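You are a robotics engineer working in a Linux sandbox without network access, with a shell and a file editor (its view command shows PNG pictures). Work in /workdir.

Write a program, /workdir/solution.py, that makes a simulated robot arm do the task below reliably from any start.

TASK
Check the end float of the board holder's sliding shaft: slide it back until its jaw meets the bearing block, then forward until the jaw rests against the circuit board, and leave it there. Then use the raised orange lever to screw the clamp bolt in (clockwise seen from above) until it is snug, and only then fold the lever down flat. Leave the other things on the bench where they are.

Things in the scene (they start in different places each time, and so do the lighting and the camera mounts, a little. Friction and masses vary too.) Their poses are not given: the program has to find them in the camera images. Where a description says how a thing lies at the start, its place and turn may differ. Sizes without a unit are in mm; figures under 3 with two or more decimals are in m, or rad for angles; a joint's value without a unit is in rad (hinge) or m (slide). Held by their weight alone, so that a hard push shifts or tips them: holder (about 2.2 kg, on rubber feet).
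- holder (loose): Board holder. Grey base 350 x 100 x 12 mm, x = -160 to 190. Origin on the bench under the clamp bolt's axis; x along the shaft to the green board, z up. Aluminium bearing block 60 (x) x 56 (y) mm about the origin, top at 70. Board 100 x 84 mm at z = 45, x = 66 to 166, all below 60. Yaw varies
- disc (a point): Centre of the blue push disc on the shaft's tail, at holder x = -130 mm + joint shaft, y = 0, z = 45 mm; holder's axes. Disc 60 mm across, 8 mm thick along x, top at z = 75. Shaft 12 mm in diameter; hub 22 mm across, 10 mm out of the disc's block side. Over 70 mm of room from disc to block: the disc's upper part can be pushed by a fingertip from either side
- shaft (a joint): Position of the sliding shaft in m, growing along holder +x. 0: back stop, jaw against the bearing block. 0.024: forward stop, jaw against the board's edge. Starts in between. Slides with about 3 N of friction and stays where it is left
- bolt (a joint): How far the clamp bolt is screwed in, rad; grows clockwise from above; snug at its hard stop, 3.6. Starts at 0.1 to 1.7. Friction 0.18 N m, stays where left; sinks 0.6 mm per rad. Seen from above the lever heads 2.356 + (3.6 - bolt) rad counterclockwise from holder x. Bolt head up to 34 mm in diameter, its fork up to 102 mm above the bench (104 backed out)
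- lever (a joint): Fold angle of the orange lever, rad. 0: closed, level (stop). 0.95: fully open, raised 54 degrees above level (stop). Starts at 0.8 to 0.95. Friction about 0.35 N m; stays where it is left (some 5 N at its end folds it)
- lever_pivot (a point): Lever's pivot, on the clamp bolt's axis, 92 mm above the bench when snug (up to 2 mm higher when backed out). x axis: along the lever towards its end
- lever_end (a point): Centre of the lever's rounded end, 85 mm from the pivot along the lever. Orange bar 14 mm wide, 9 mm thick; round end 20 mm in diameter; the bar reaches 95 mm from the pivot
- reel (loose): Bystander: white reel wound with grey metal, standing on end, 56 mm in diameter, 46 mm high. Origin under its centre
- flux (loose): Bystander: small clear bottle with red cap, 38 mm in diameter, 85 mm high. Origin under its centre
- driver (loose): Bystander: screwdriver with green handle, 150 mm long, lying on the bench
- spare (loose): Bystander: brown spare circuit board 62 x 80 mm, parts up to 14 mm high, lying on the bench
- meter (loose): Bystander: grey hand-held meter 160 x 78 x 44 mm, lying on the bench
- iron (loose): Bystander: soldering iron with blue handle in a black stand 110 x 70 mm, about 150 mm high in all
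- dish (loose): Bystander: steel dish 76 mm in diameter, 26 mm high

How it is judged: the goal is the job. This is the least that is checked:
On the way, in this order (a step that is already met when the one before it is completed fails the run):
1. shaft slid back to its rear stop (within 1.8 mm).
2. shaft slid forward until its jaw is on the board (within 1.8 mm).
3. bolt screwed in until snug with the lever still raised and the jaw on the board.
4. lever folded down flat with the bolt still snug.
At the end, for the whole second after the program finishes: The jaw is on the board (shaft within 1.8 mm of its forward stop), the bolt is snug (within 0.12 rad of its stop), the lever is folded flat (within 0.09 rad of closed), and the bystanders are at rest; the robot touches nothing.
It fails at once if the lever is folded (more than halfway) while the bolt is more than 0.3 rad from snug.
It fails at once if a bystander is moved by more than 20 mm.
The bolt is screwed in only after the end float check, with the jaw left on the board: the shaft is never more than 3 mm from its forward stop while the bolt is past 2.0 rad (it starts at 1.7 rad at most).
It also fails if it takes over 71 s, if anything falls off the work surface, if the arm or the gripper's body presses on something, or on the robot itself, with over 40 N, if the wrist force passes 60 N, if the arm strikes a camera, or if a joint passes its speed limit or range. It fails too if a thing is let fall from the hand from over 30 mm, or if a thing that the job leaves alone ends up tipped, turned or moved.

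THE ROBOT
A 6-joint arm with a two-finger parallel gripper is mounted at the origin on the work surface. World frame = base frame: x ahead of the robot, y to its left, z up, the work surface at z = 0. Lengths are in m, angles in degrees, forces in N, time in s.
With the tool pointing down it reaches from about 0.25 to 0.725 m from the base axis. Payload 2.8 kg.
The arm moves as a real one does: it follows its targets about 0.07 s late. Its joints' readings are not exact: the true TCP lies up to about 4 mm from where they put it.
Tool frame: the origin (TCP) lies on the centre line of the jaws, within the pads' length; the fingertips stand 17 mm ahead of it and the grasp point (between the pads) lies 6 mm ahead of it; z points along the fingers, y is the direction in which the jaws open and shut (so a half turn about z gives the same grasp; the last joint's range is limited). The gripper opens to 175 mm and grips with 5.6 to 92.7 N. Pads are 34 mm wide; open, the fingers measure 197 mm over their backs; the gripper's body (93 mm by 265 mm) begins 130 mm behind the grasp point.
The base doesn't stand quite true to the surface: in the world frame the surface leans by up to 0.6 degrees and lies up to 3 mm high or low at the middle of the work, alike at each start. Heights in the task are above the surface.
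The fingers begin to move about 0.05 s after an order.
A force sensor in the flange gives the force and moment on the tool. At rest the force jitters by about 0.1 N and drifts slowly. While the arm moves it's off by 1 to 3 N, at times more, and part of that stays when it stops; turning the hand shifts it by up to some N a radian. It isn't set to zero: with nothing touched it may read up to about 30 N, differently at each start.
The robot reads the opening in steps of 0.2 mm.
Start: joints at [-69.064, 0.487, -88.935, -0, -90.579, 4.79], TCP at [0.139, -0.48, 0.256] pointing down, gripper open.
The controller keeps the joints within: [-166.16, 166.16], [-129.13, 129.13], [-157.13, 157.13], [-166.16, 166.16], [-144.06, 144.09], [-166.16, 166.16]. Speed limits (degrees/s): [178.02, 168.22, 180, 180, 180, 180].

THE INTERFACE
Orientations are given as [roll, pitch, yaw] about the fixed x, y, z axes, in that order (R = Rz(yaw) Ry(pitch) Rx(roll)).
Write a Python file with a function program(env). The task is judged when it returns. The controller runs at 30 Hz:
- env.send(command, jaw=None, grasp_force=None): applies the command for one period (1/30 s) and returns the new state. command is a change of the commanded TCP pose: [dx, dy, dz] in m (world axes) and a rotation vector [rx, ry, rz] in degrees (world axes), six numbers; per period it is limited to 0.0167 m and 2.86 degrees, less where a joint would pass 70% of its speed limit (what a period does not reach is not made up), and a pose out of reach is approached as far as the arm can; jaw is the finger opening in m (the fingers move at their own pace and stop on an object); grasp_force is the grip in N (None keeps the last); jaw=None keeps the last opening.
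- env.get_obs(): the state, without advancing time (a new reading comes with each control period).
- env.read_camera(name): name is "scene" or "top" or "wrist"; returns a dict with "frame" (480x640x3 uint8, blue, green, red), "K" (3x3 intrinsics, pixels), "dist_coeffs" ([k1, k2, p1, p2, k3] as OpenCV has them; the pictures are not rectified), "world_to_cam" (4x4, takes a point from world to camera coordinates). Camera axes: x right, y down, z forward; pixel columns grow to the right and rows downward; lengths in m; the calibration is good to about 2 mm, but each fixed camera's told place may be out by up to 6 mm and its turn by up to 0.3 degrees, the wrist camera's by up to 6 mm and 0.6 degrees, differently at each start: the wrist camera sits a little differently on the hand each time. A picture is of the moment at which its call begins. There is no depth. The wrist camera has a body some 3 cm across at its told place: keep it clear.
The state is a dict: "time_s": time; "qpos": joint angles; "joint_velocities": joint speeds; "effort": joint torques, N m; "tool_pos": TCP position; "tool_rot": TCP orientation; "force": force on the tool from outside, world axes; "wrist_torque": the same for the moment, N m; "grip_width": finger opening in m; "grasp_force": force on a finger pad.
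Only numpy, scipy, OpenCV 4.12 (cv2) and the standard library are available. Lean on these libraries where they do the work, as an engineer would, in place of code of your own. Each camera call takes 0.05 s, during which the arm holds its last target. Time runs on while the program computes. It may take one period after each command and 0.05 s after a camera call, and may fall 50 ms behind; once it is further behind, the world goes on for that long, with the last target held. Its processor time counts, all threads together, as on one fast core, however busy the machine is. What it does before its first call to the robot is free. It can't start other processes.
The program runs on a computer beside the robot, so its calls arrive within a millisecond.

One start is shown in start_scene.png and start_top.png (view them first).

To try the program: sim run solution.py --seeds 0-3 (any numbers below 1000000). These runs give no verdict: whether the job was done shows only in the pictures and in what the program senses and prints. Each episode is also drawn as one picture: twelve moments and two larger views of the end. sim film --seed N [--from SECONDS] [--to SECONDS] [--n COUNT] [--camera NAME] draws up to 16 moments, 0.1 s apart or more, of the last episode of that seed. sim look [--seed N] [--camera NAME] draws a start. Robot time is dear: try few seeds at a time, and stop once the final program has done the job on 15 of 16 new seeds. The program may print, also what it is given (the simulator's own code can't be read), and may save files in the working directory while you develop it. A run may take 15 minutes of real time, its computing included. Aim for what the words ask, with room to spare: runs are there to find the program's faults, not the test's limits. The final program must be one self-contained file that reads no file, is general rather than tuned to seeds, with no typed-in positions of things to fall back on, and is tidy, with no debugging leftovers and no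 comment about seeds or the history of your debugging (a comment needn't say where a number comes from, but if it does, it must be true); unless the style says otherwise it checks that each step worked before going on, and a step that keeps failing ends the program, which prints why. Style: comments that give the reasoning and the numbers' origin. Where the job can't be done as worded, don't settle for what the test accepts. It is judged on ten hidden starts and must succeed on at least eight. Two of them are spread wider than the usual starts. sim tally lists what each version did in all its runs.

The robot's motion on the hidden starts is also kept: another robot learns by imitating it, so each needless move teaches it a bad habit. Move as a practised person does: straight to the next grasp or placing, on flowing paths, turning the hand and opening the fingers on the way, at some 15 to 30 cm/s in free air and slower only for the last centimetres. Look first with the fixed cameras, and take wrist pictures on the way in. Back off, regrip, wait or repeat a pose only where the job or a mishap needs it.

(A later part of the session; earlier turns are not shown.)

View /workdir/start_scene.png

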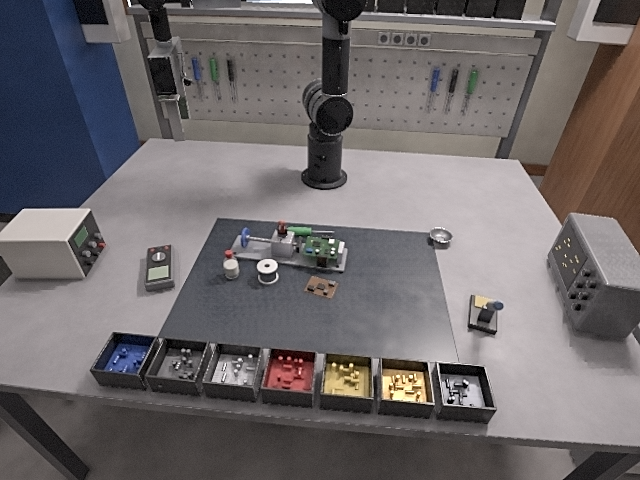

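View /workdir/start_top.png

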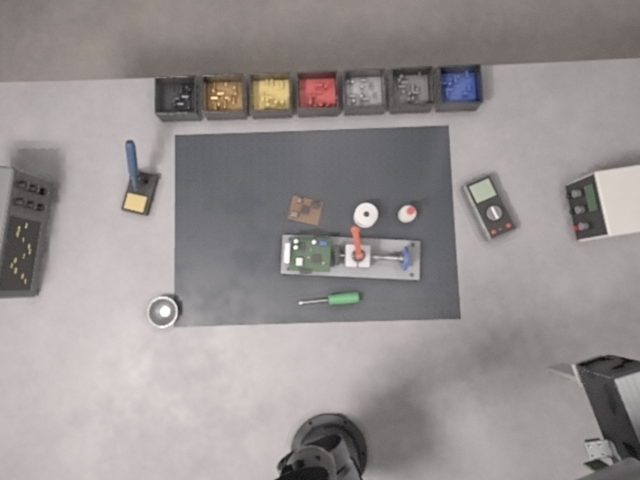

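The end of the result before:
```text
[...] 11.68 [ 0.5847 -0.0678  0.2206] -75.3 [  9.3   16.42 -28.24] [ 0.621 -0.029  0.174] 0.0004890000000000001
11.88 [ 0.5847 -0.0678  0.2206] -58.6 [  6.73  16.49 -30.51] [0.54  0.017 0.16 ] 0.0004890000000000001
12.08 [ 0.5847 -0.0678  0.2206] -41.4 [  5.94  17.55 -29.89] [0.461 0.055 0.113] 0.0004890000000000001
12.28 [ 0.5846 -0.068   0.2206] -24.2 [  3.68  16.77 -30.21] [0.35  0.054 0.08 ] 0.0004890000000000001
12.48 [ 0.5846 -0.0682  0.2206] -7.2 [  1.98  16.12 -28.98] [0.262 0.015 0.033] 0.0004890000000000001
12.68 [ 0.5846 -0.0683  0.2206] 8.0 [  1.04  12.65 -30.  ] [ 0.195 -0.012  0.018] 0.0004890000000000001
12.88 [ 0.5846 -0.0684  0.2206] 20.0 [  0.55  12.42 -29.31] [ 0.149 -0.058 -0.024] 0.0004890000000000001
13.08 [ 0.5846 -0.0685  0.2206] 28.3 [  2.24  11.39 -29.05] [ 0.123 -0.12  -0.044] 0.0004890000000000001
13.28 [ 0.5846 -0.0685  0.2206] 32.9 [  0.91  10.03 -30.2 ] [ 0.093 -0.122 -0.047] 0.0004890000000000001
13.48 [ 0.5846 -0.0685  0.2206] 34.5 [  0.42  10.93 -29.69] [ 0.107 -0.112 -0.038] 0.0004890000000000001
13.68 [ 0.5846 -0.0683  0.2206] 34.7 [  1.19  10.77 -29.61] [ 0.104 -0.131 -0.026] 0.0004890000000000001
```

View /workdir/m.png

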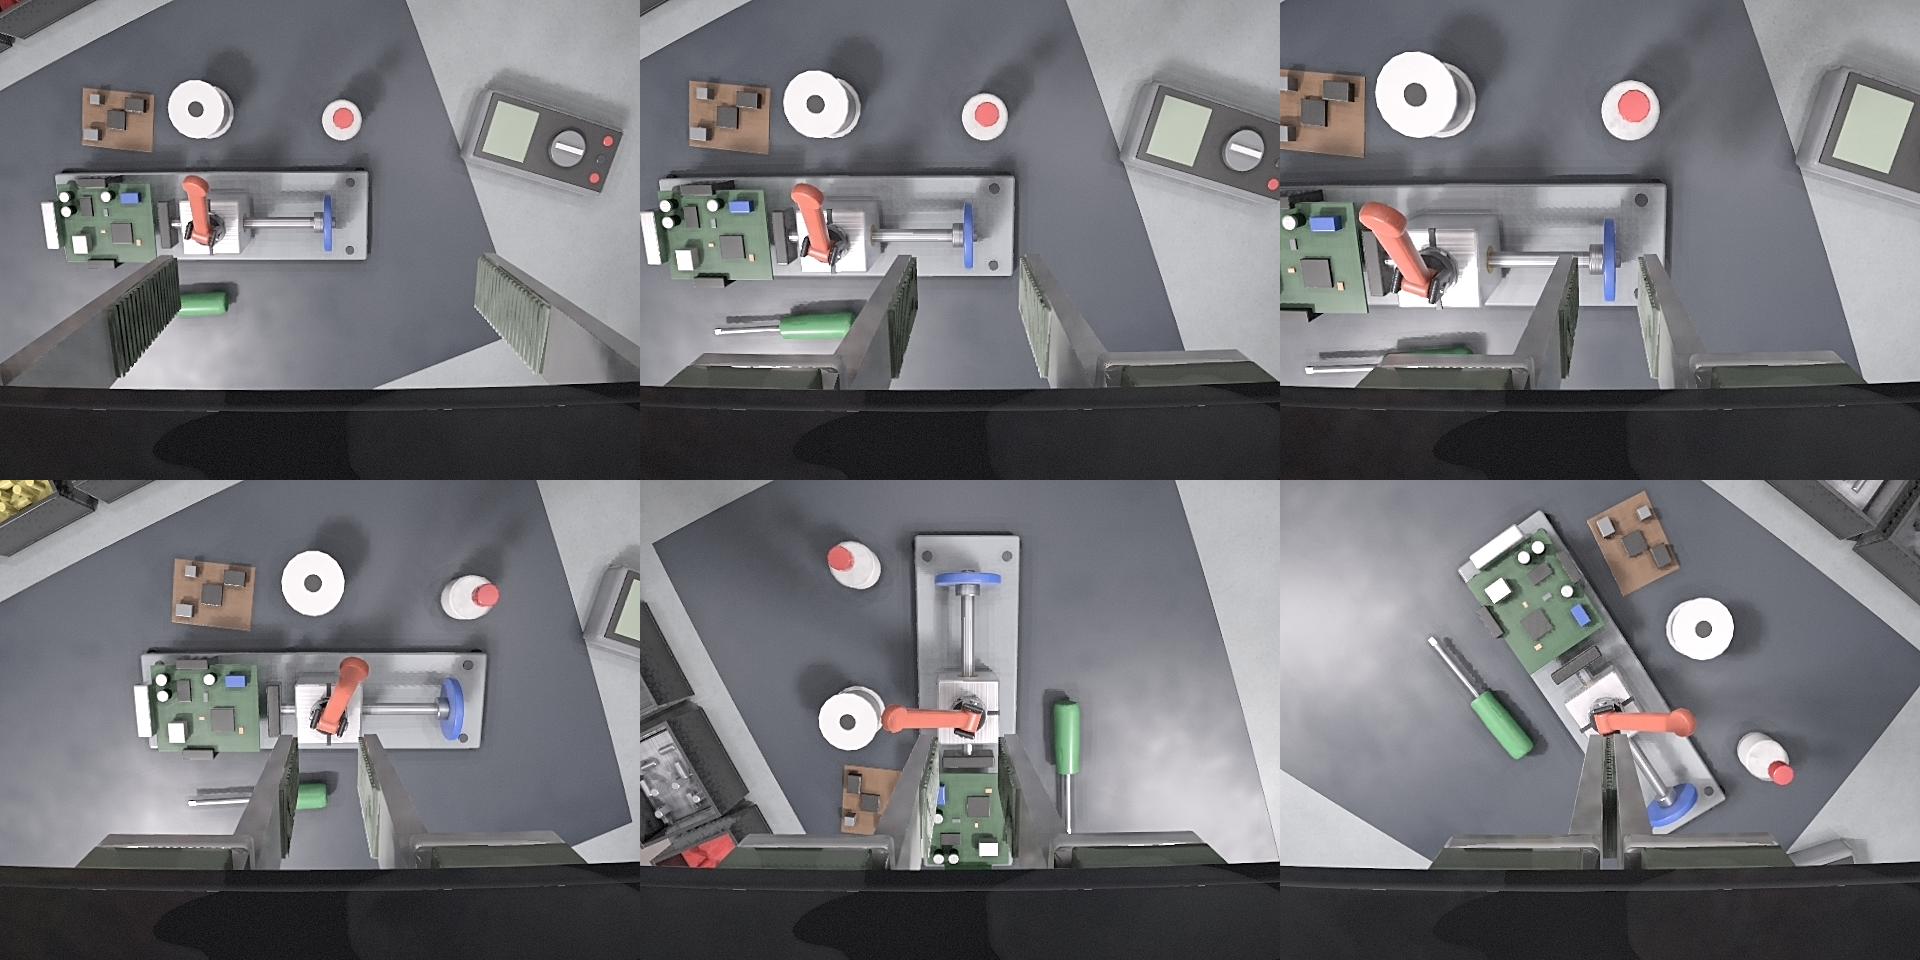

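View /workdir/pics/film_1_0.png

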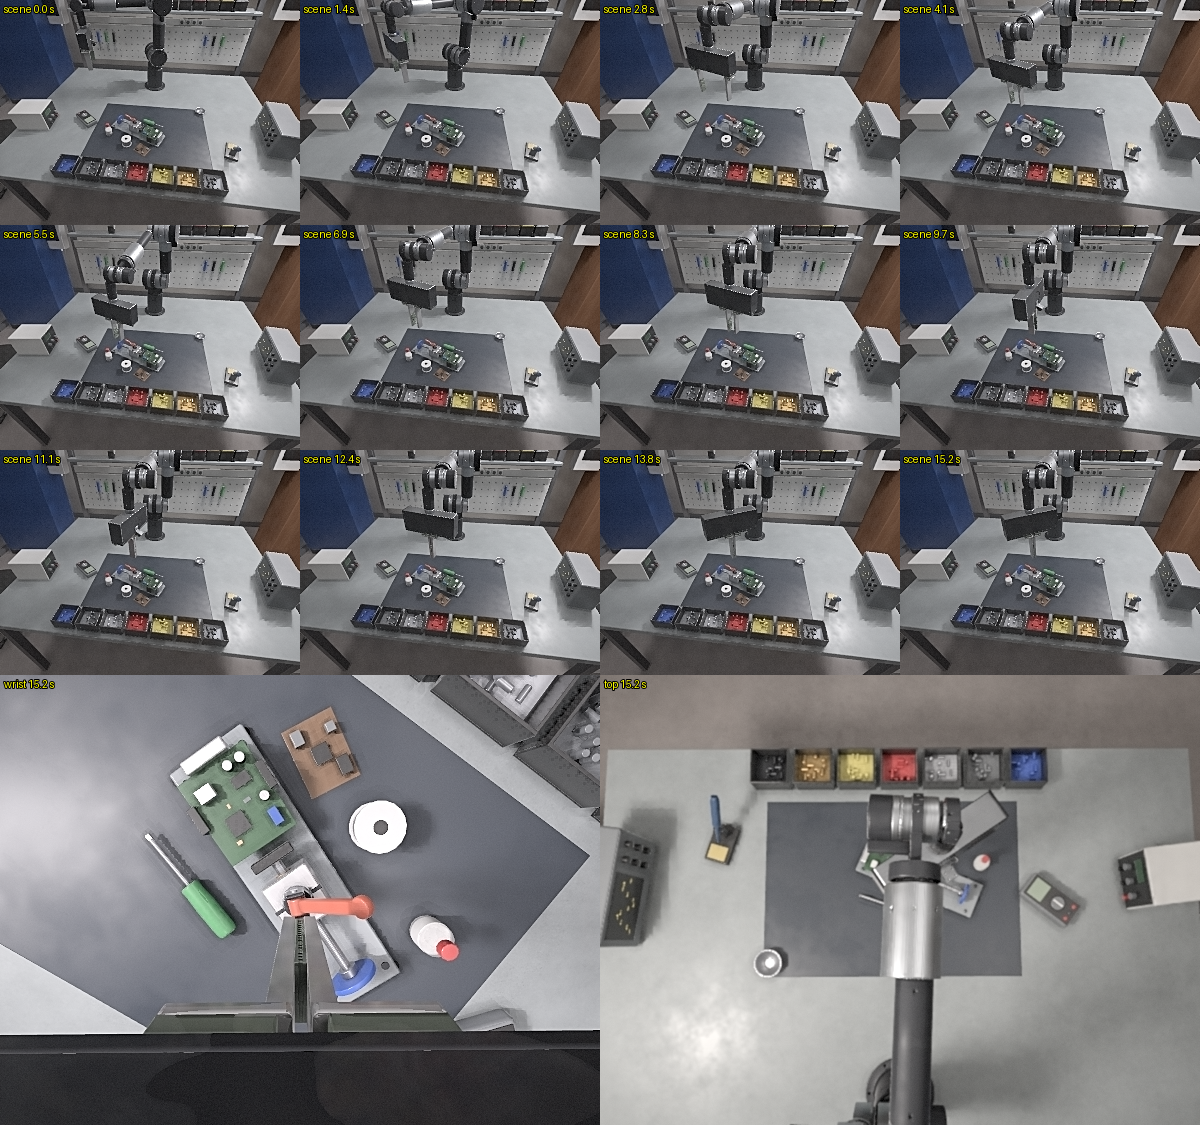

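```bash
cd /workdir; python -c "
import cv2,numpy as np,pickle
D=pickle.load(open('data/probe0.pkl','rb'))
im=[c['frame'] for o,c in D['shots']]
def cr(i,x,y): return cv2.resize(im[i][y-64:y+64,x-64:x+64],None,fx=5,fy=5,interpolation=cv2.INTER_CUBIC)
cv2.imwrite('m.png',np.vstack([np.hstack([cr(2,135,255),cr(2,330,275),cr(4,335,220)]),np.hstack([cr(5,295,240),cr(6,355,245),cr(5,328,100)])]))
w=D['wrist']['frame']
cv2.imwrite('m2.png',np.vstack([cv2.resize(x[235:400,:],None,fx=3,fy=3,interpolation=cv2.INTER_CUBIC) for x in (w,im[0],im[2])]))
"
```

View /workdir/m.png

View /workdir/m2.png

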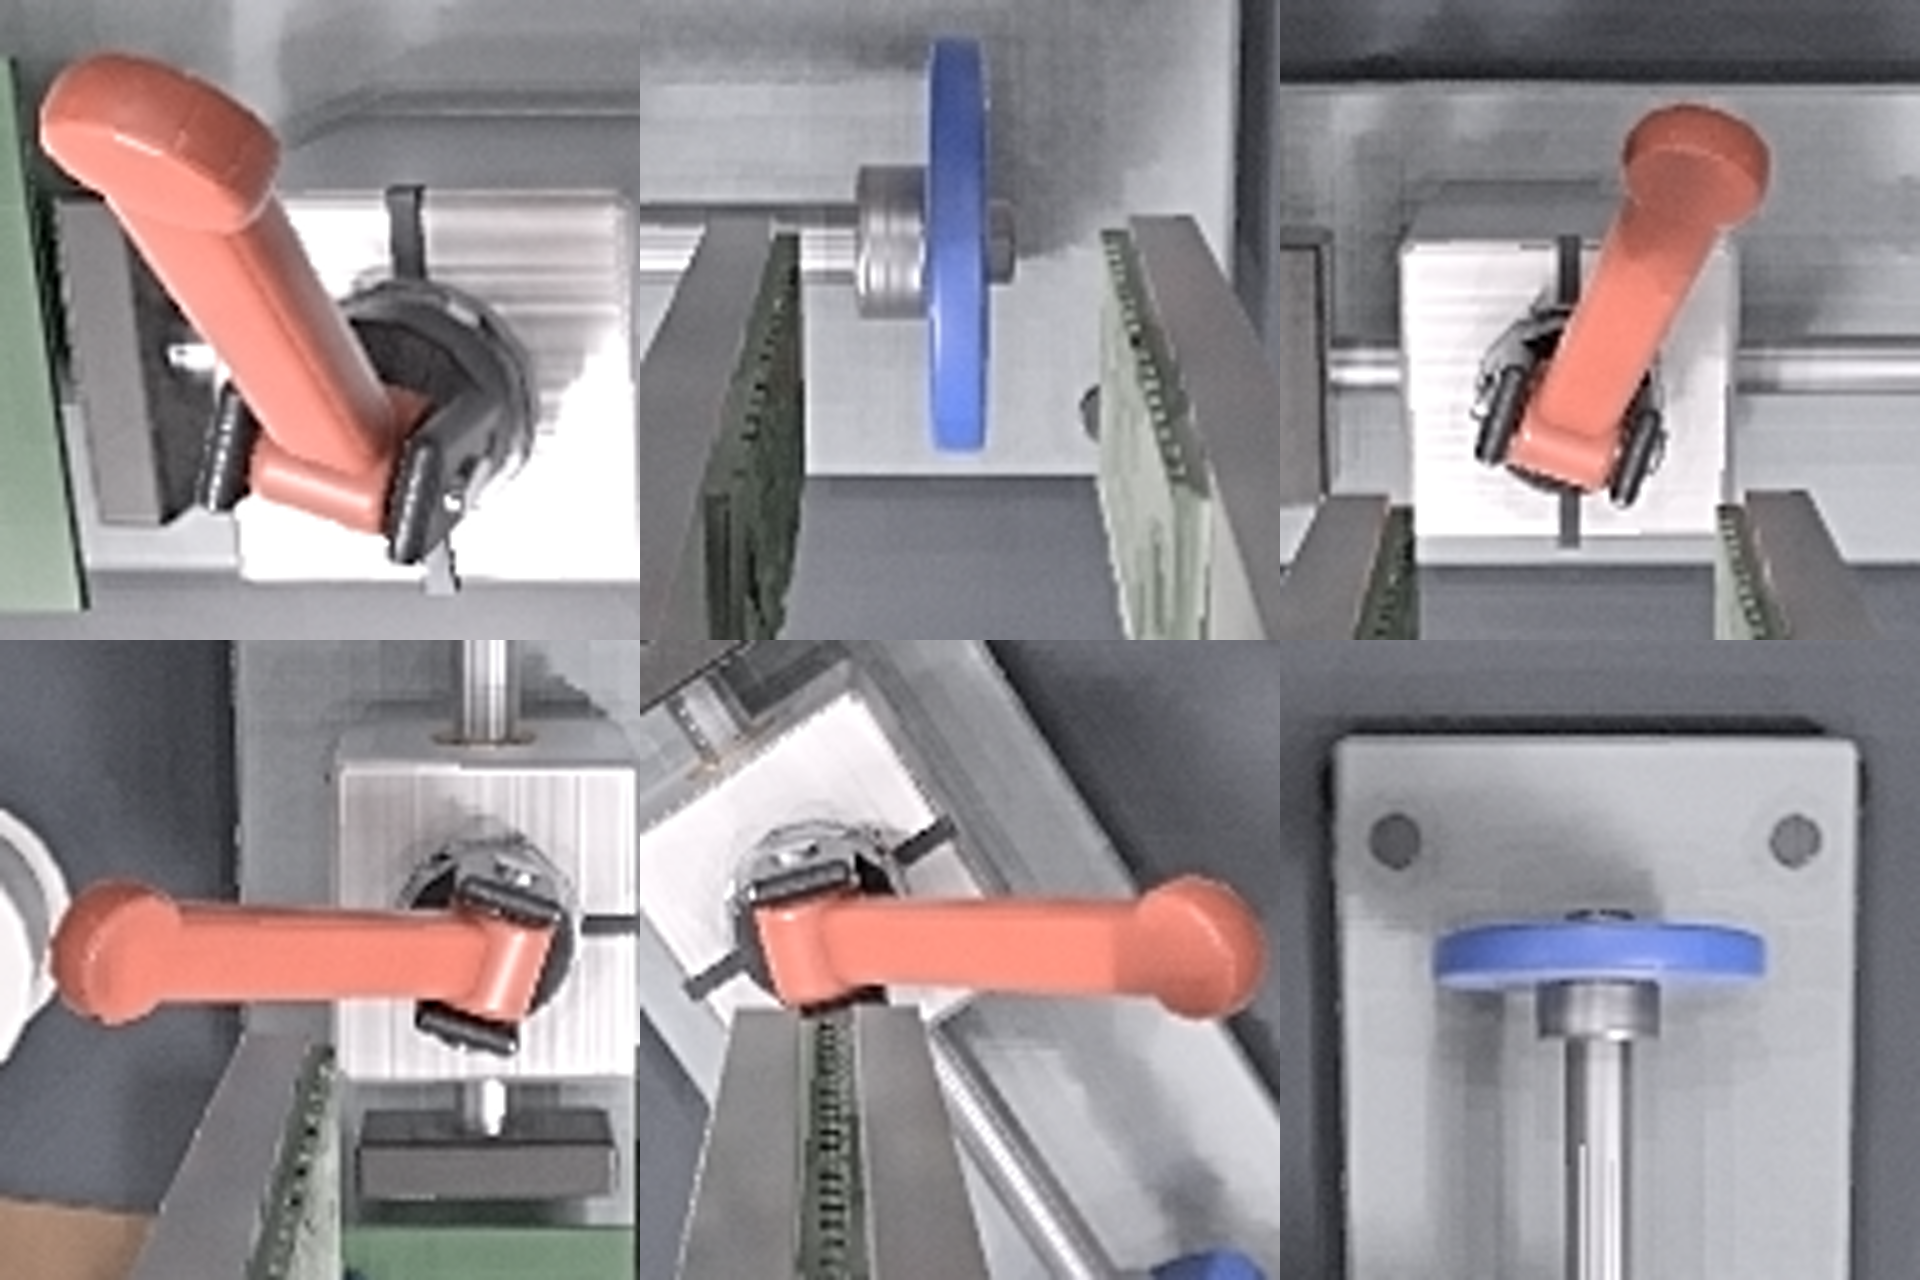

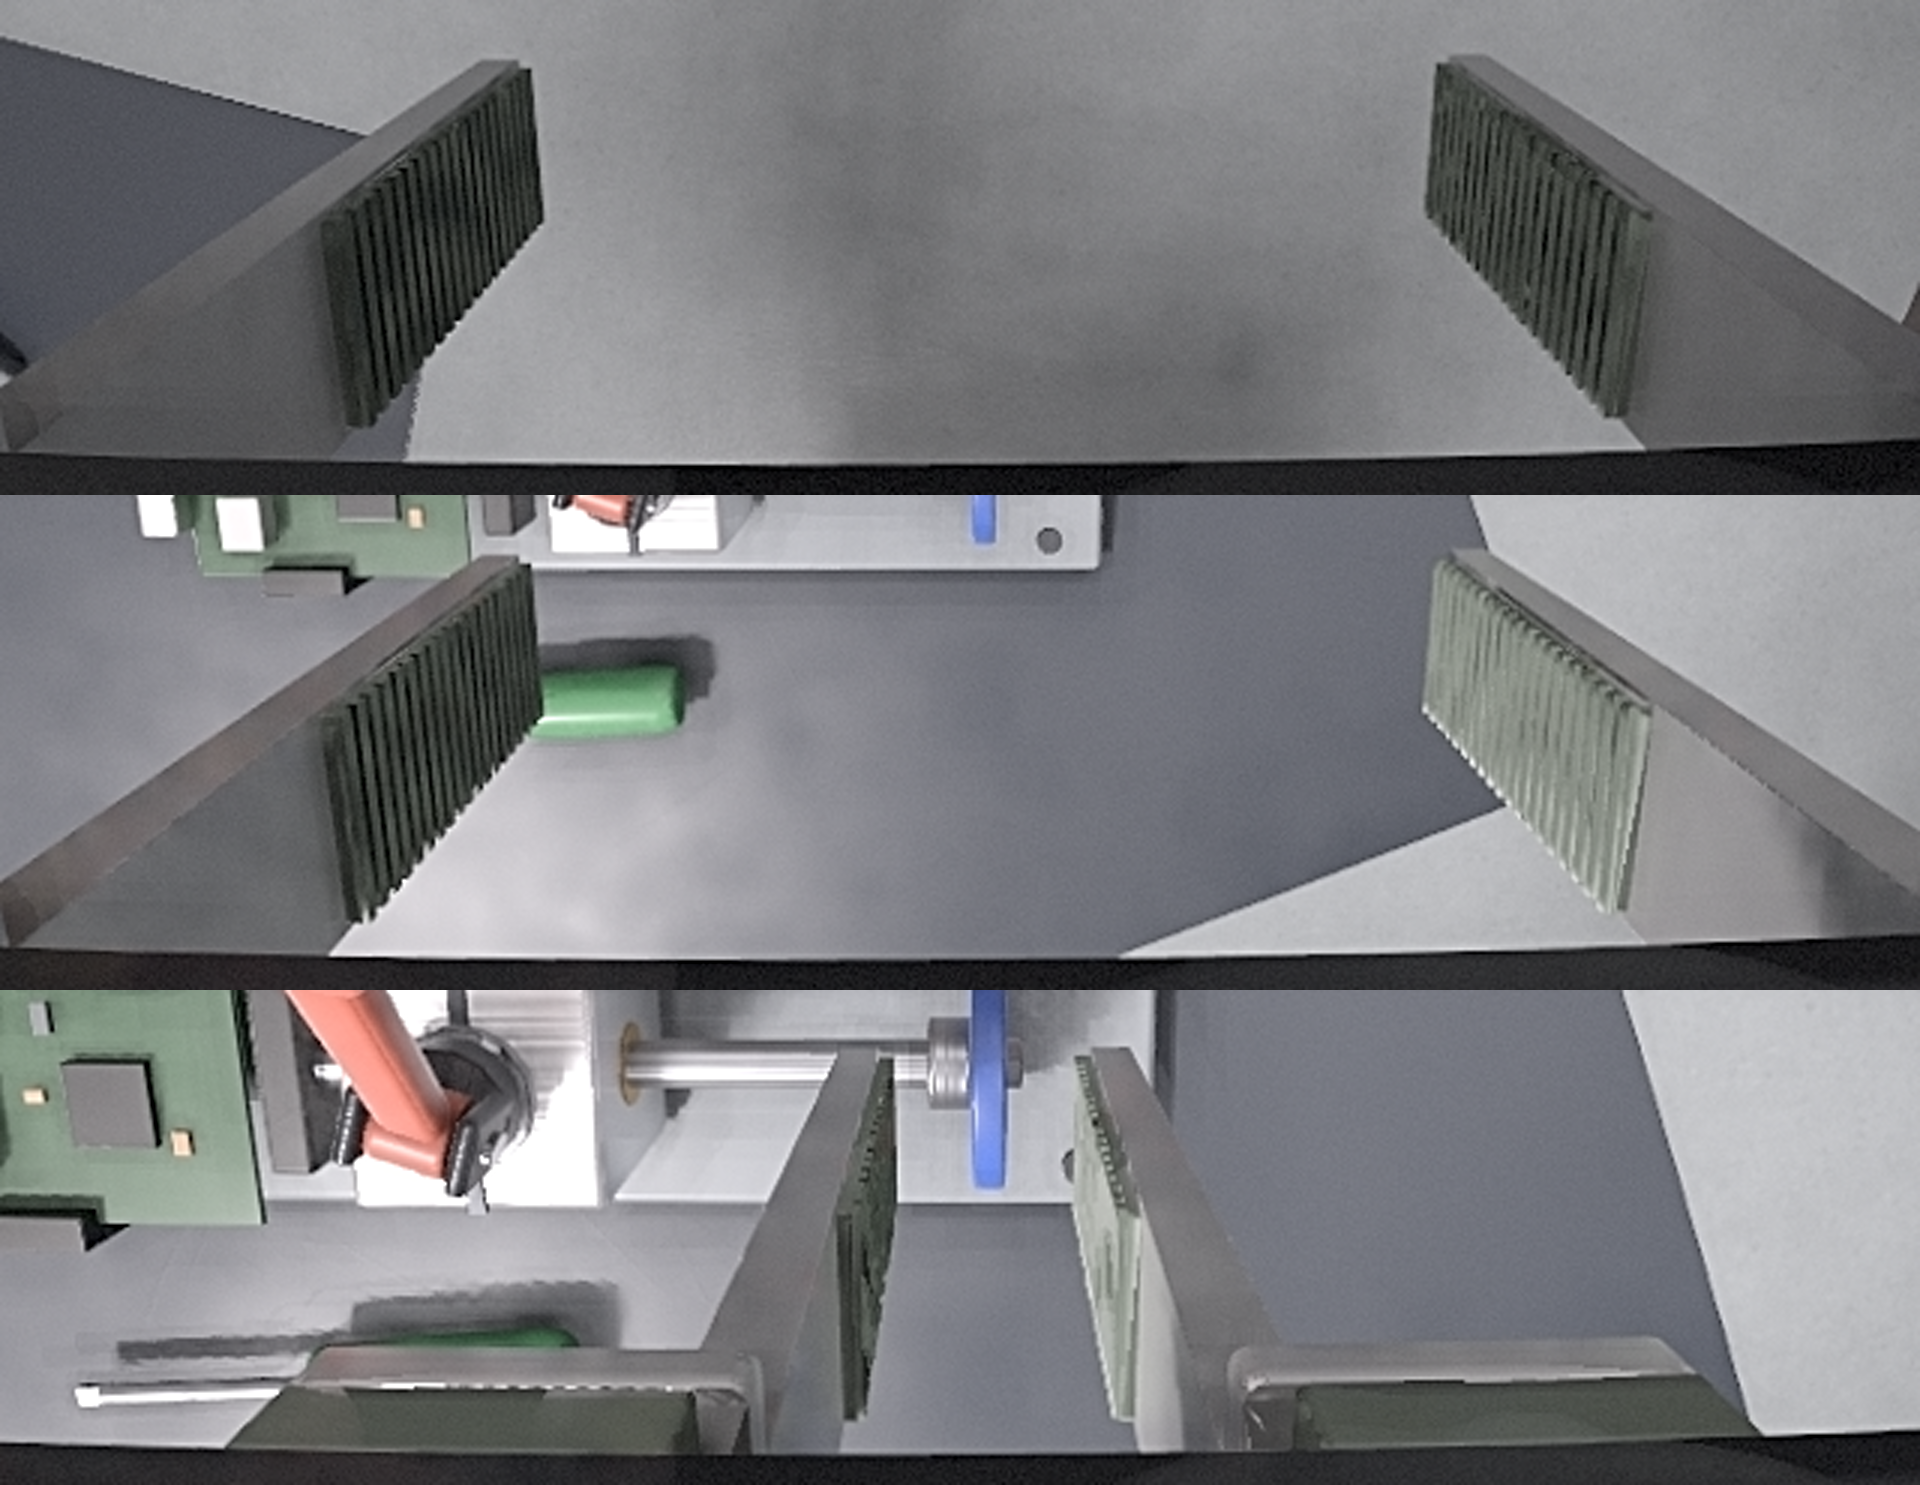

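```bash
cd /workdir; cat > grab.py <<'E'
import pickle
def program(env):
    D={n:env.read_camera(n) for n in ('top','wrist')}
    D['o0']=env.get_obs()
    k='%.3f'%D['top']['K'][0][0]; print(k)
    pickle.dump(D,open(f'data/start_{k}.pkl','wb'))
E
sim run grab.py --seeds 1-12 | grep -v -e peaks -e printed -e drawn | paste - - ; python -c "
import cv2,numpy as np,pickle,glob
from scipy.spatial.transform import Rotation as Rot
np.set_printoptions(precision=4,suppress=True,linewidth=200)
Ds=[pickle.load(open(f,'rb')) for f in sorted(glob.glob('data/start_*'))]
im=[D['wrist']['frame'][200:420] for D in Ds]
cv2.imwrite('m.png',np.vstack([np.hstack(im[i:i+3]) for i in range(0,12,3)]))
im=[D['top']['frame'][50:350,80:560] for D in Ds]
cv2.imwrite('m2.png',np.vstack([np.hstack(im[i:i+4]) for i in range(0,12,4)]))
for D in Ds:
  o=D['o0'];c=D['wrist']
  T=np.eye(4);T[:3,:3]=Rot.from_euler('xyz',o['tool_rot'],degrees=True).as_matrix();T[:3,3]=o['tool_pos']
  X=np.linalg.inv(T)@np.linalg.inv(c['world_to_cam']);print(X[:3,3],Rot.from_matrix(X[:3,:3]).as_euler('xyz',degrees=True),c['K'][0],c['K'][1,2],c['dist_coeffs'][0],o['force'])
"
```

View /workdir/m.png

View /workdir/m2.png

```text
seed 1: ran (1.4 s)	    489.619
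seed 2: ran (1.4 s)	    489.619
seed 3: ran (1.4 s)	    489.619
seed 4: ran (1.4 s)	    489.619
seed 5: ran (1.4 s)	    489.619
seed 6: ran (1.4 s)	    489.619
seed 7: ran (1.4 s)	    489.619
seed 8: ran (1.4 s)	    489.619
seed 9: ran (1.4 s)	    489.619
seed 10: ran (1.4 s)	    489.619
seed 11: ran (1.4 s)	    489.619
seed 12: ran (1.4 s)	    489.619
12 run	
Traceback (most recent call last):
  File "<string>", line 7, in <module>
    cv2.imwrite('m.png',np.vstack([np.hstack(im[i:i+3]) for i in range(0,12,3)]))
                                   ~~~~~~~~~^^^^^^^^^^^
ValueError: need at least one array to concatenate
```

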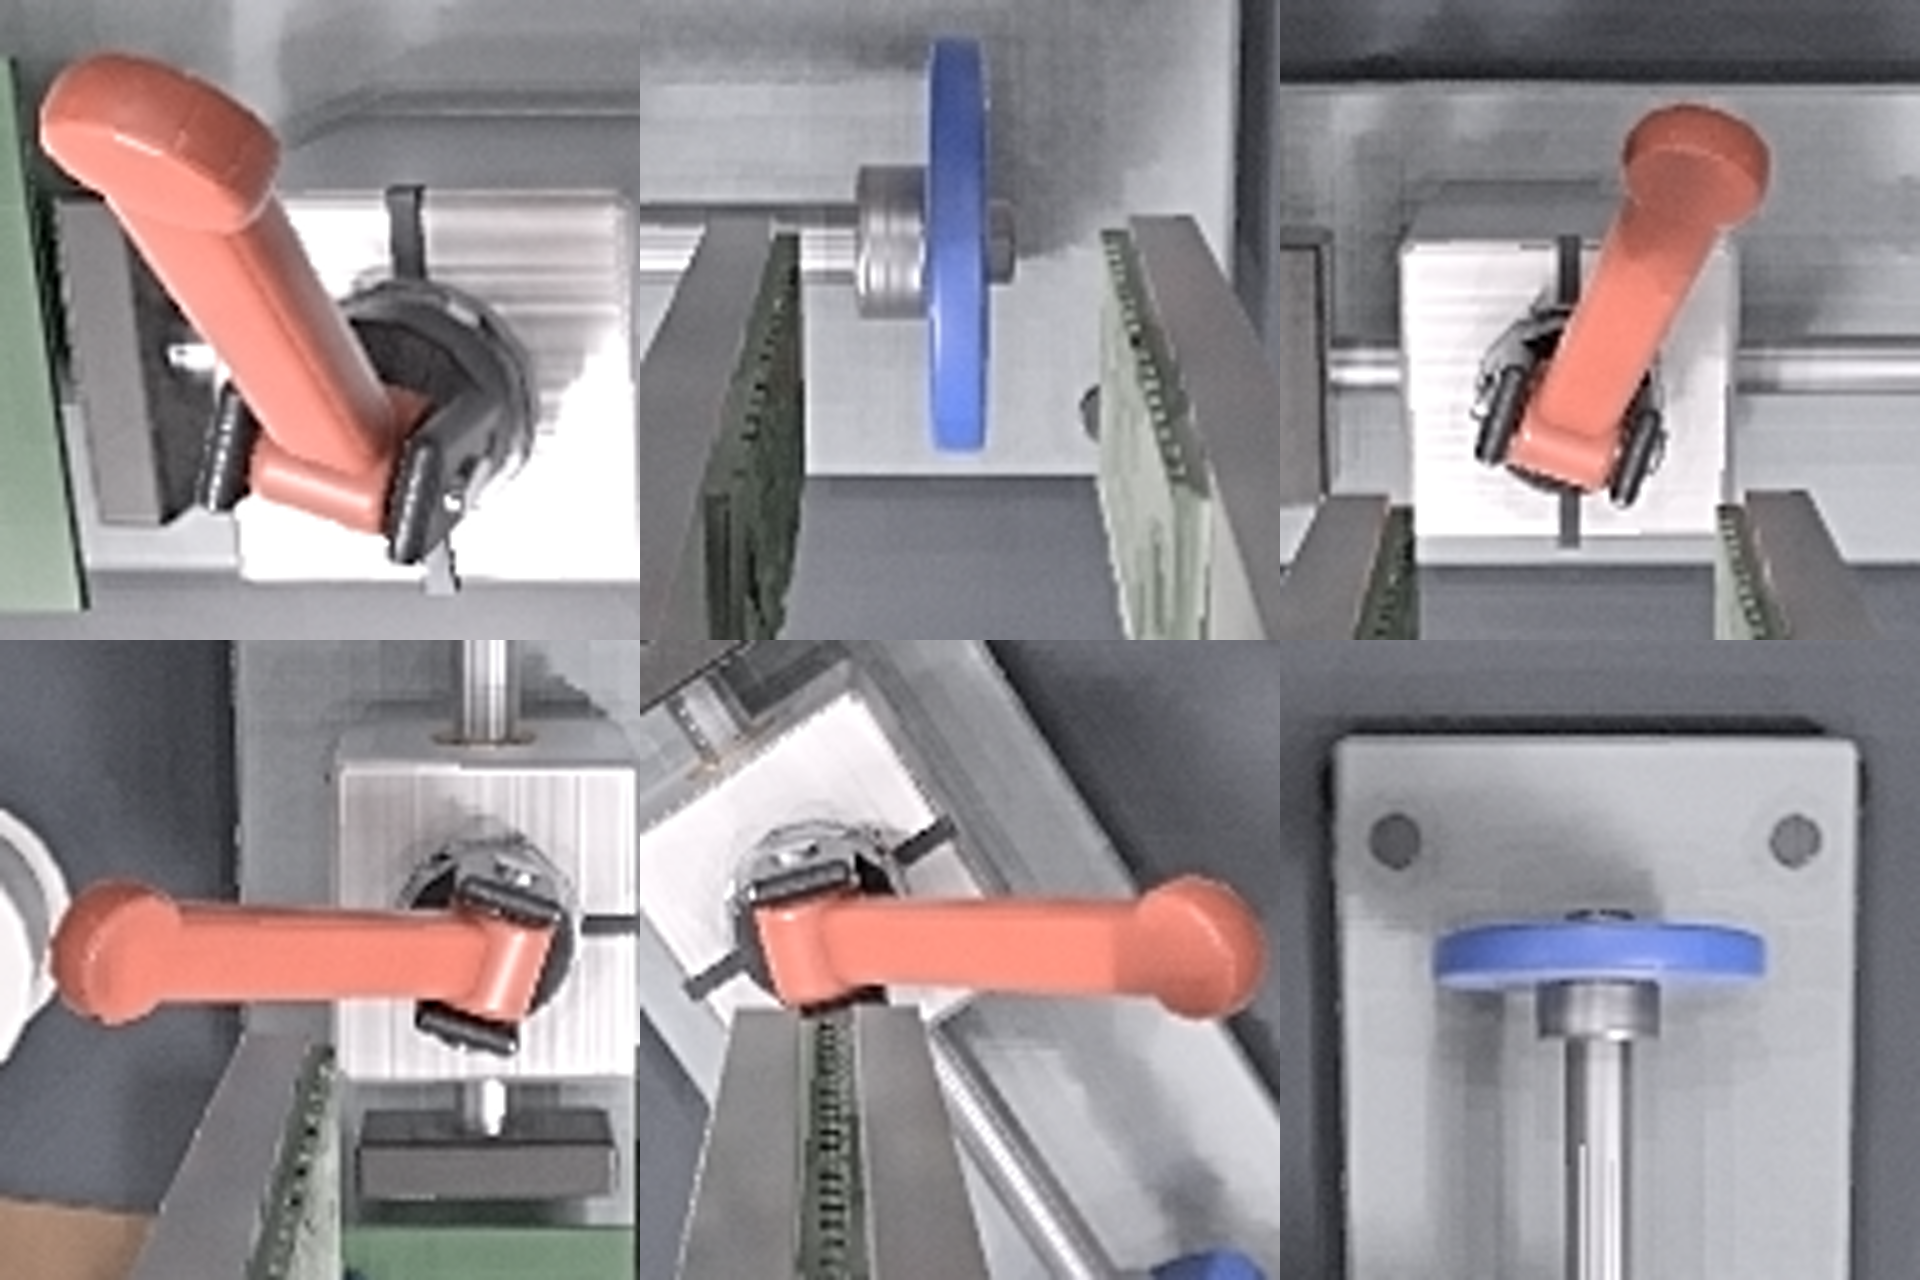

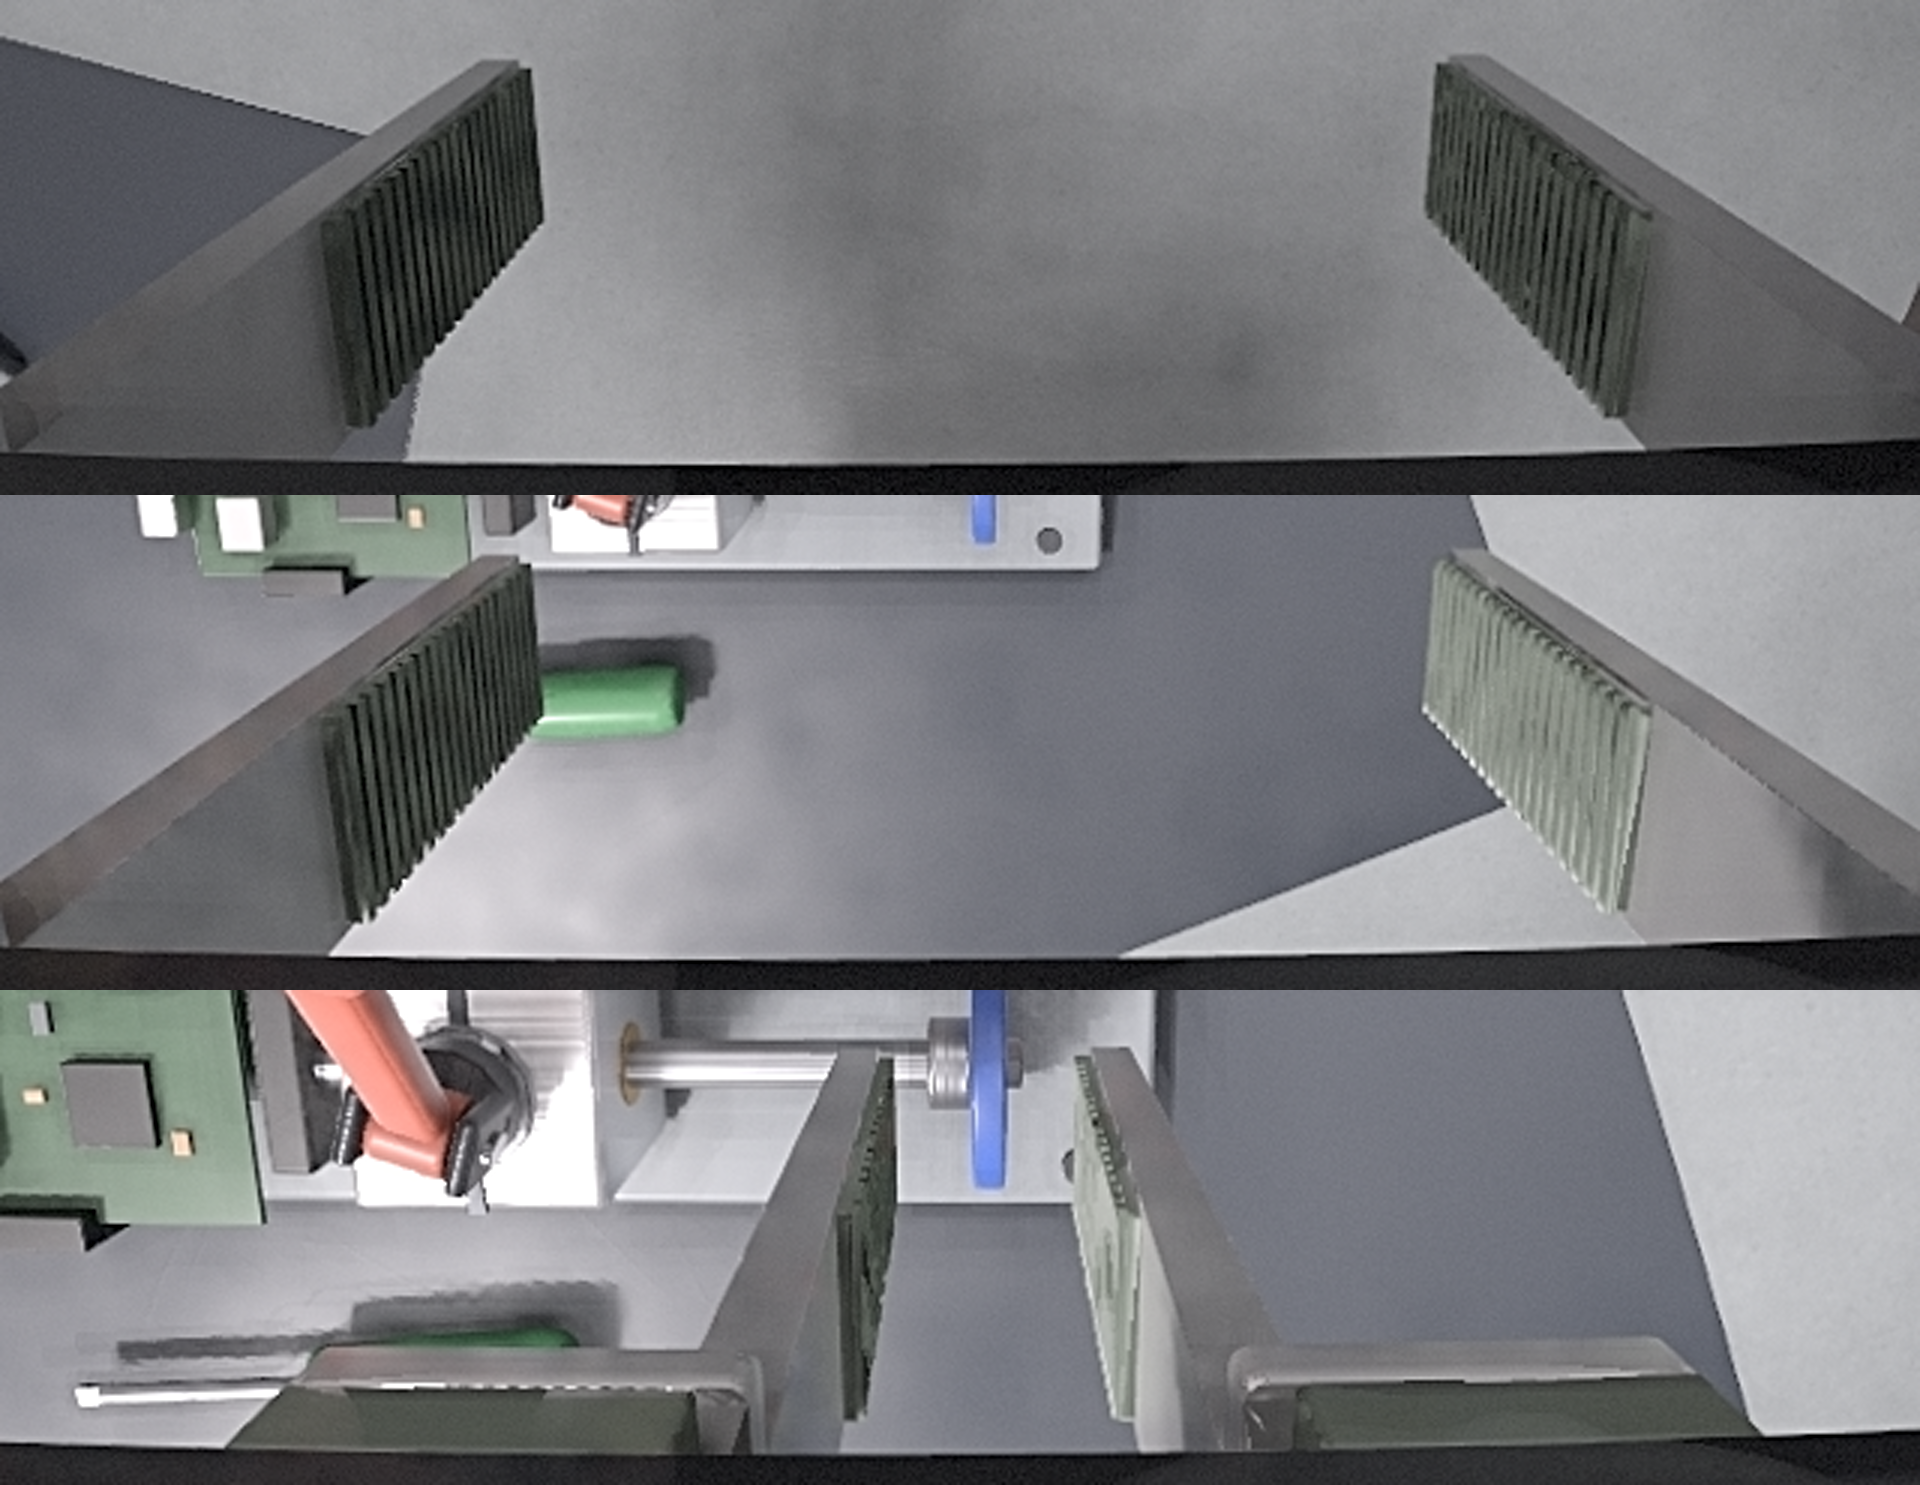

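```bash
cd /workdir; sed -i "s/k='%.3f'%D\['top'\]\['K'\]\[0\]\[0\]/k='%d'%abs(D['top']['world_to_cam'][0][3]*1e6)/" grab.py
sim run grab.py --seeds 1-8 | grep -v -e peaks -e printed -e drawn | paste - - ; cat > show.py <<'E'
import cv2,numpy as np,pickle,glob
from scipy.spatial.transform import Rotation as Rot
np.set_printoptions(precision=4,suppress=True,linewidth=200)
Ds=[pickle.load(open(f,'rb')) for f in sorted(glob.glob('data/start_*'))]
im=[D['wrist']['frame'][200:420] for D in Ds]
cv2.imwrite('m.png',np.vstack([np.hstack(im[i:i+3]) for i in range(0,9,3)]))
im=[D['top']['frame'][50:350,80:560] for D in Ds]
cv2.imwrite('m2.png',np.vstack([np.hstack(im[i:i+3]) for i in range(0,9,3)]))
for D in Ds:
  o=D['o0'];c=D['wrist']
  T=np.eye(4);T[:3,:3]=Rot.from_euler('xyz',o['tool_rot'],degrees=True).as_matrix();T[:3,3]=o['tool_pos']
  X=np.linalg.inv(T)@np.linalg.inv(c['world_to_cam']);print(X[:3,3],Rot.from_matrix(X[:3,:3]).as_euler('xyz',degrees=True),c['K'][0],c['K'][1,2],c['dist_coeffs'][0],o['force'])
E
python show.py
```

View /workdir/m.png

View /workdir/m2.png

```text
seed 1: ran (1.4 s)	    25597
seed 2: ran (1.4 s)	    8295
seed 3: ran (1.4 s)	    15380
seed 4: ran (1.4 s)	    14997
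seed 5: ran (1.4 s)	    10534
seed 6: ran (1.4 s)	    8900
seed 7: ran (1.4 s)	    10209
seed 8: ran (1.4 s)	    20986
8 run	
[ 0.079   0.0012 -0.2245] [-12.6227  -0.021   89.9924] [430.8743   0.     328.4246] 234.3304310005078 -0.06679652057108061 [  5.1327 -16.6124   1.6953]
[ 0.079   0.0012 -0.2245] [-12.6224  -0.0196  89.9916] [430.8743   0.     328.4246] 234.3304310005078 -0.06679652057108061 [  4.1493 -20.6451  -4.1676]
[ 0.079   0.0012 -0.2245] [-12.6228  -0.0199  89.9924] [430.8743   0.     328.4246] 234.3304310005078 -0.06679652057108061 [-20.8684  -1.7974  -6.2973]
[ 0.079   0.0012 -0.2245] [-12.6228  -0.0203  89.9919] [430.8743   0.     328.4246] 234.3304310005078 -0.06679652057108061 [ 8.1676 -0.0454  0.6807]
[ 0.079   0.0012 -0.2245] [-12.6223  -0.0199  89.9925] [430.8743   0.     328.4246] 234.3304310005078 -0.06679652057108061 [-0.5608  0.5071 14.7603]
[ 0.079   0.0012 -0.2245] [-12.6227  -0.0198  89.9918] [430.8743   0.     328.4246] 234.3304310005078 -0.06679652057108061 [  2.9638 -16.8346  -7.5227]
[ 0.079   0.0012 -0.2245] [-12.623   -0.0201  89.9918] [430.8743   0.     328.4246] 234.3304310005078 -0.06679652057108061 [ 7.4301 22.7504 -6.0995]
[ 0.079   0.0012 -0.2245] [-12.6246  -0.0203  89.9908] [430.8743   0.     328.4246] 234.3304310005078 -0.06679652057108061 [ -0.5846  -6.5139 -25.6196]
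[ 0.079   0.0012 -0.2245] [-12.6228  -0.0203  89.9921] [430.8743   0.     328.4246] 234.3304310005078 -0.06679652057108061 [-9.3209 23.2782  2.7588]
```

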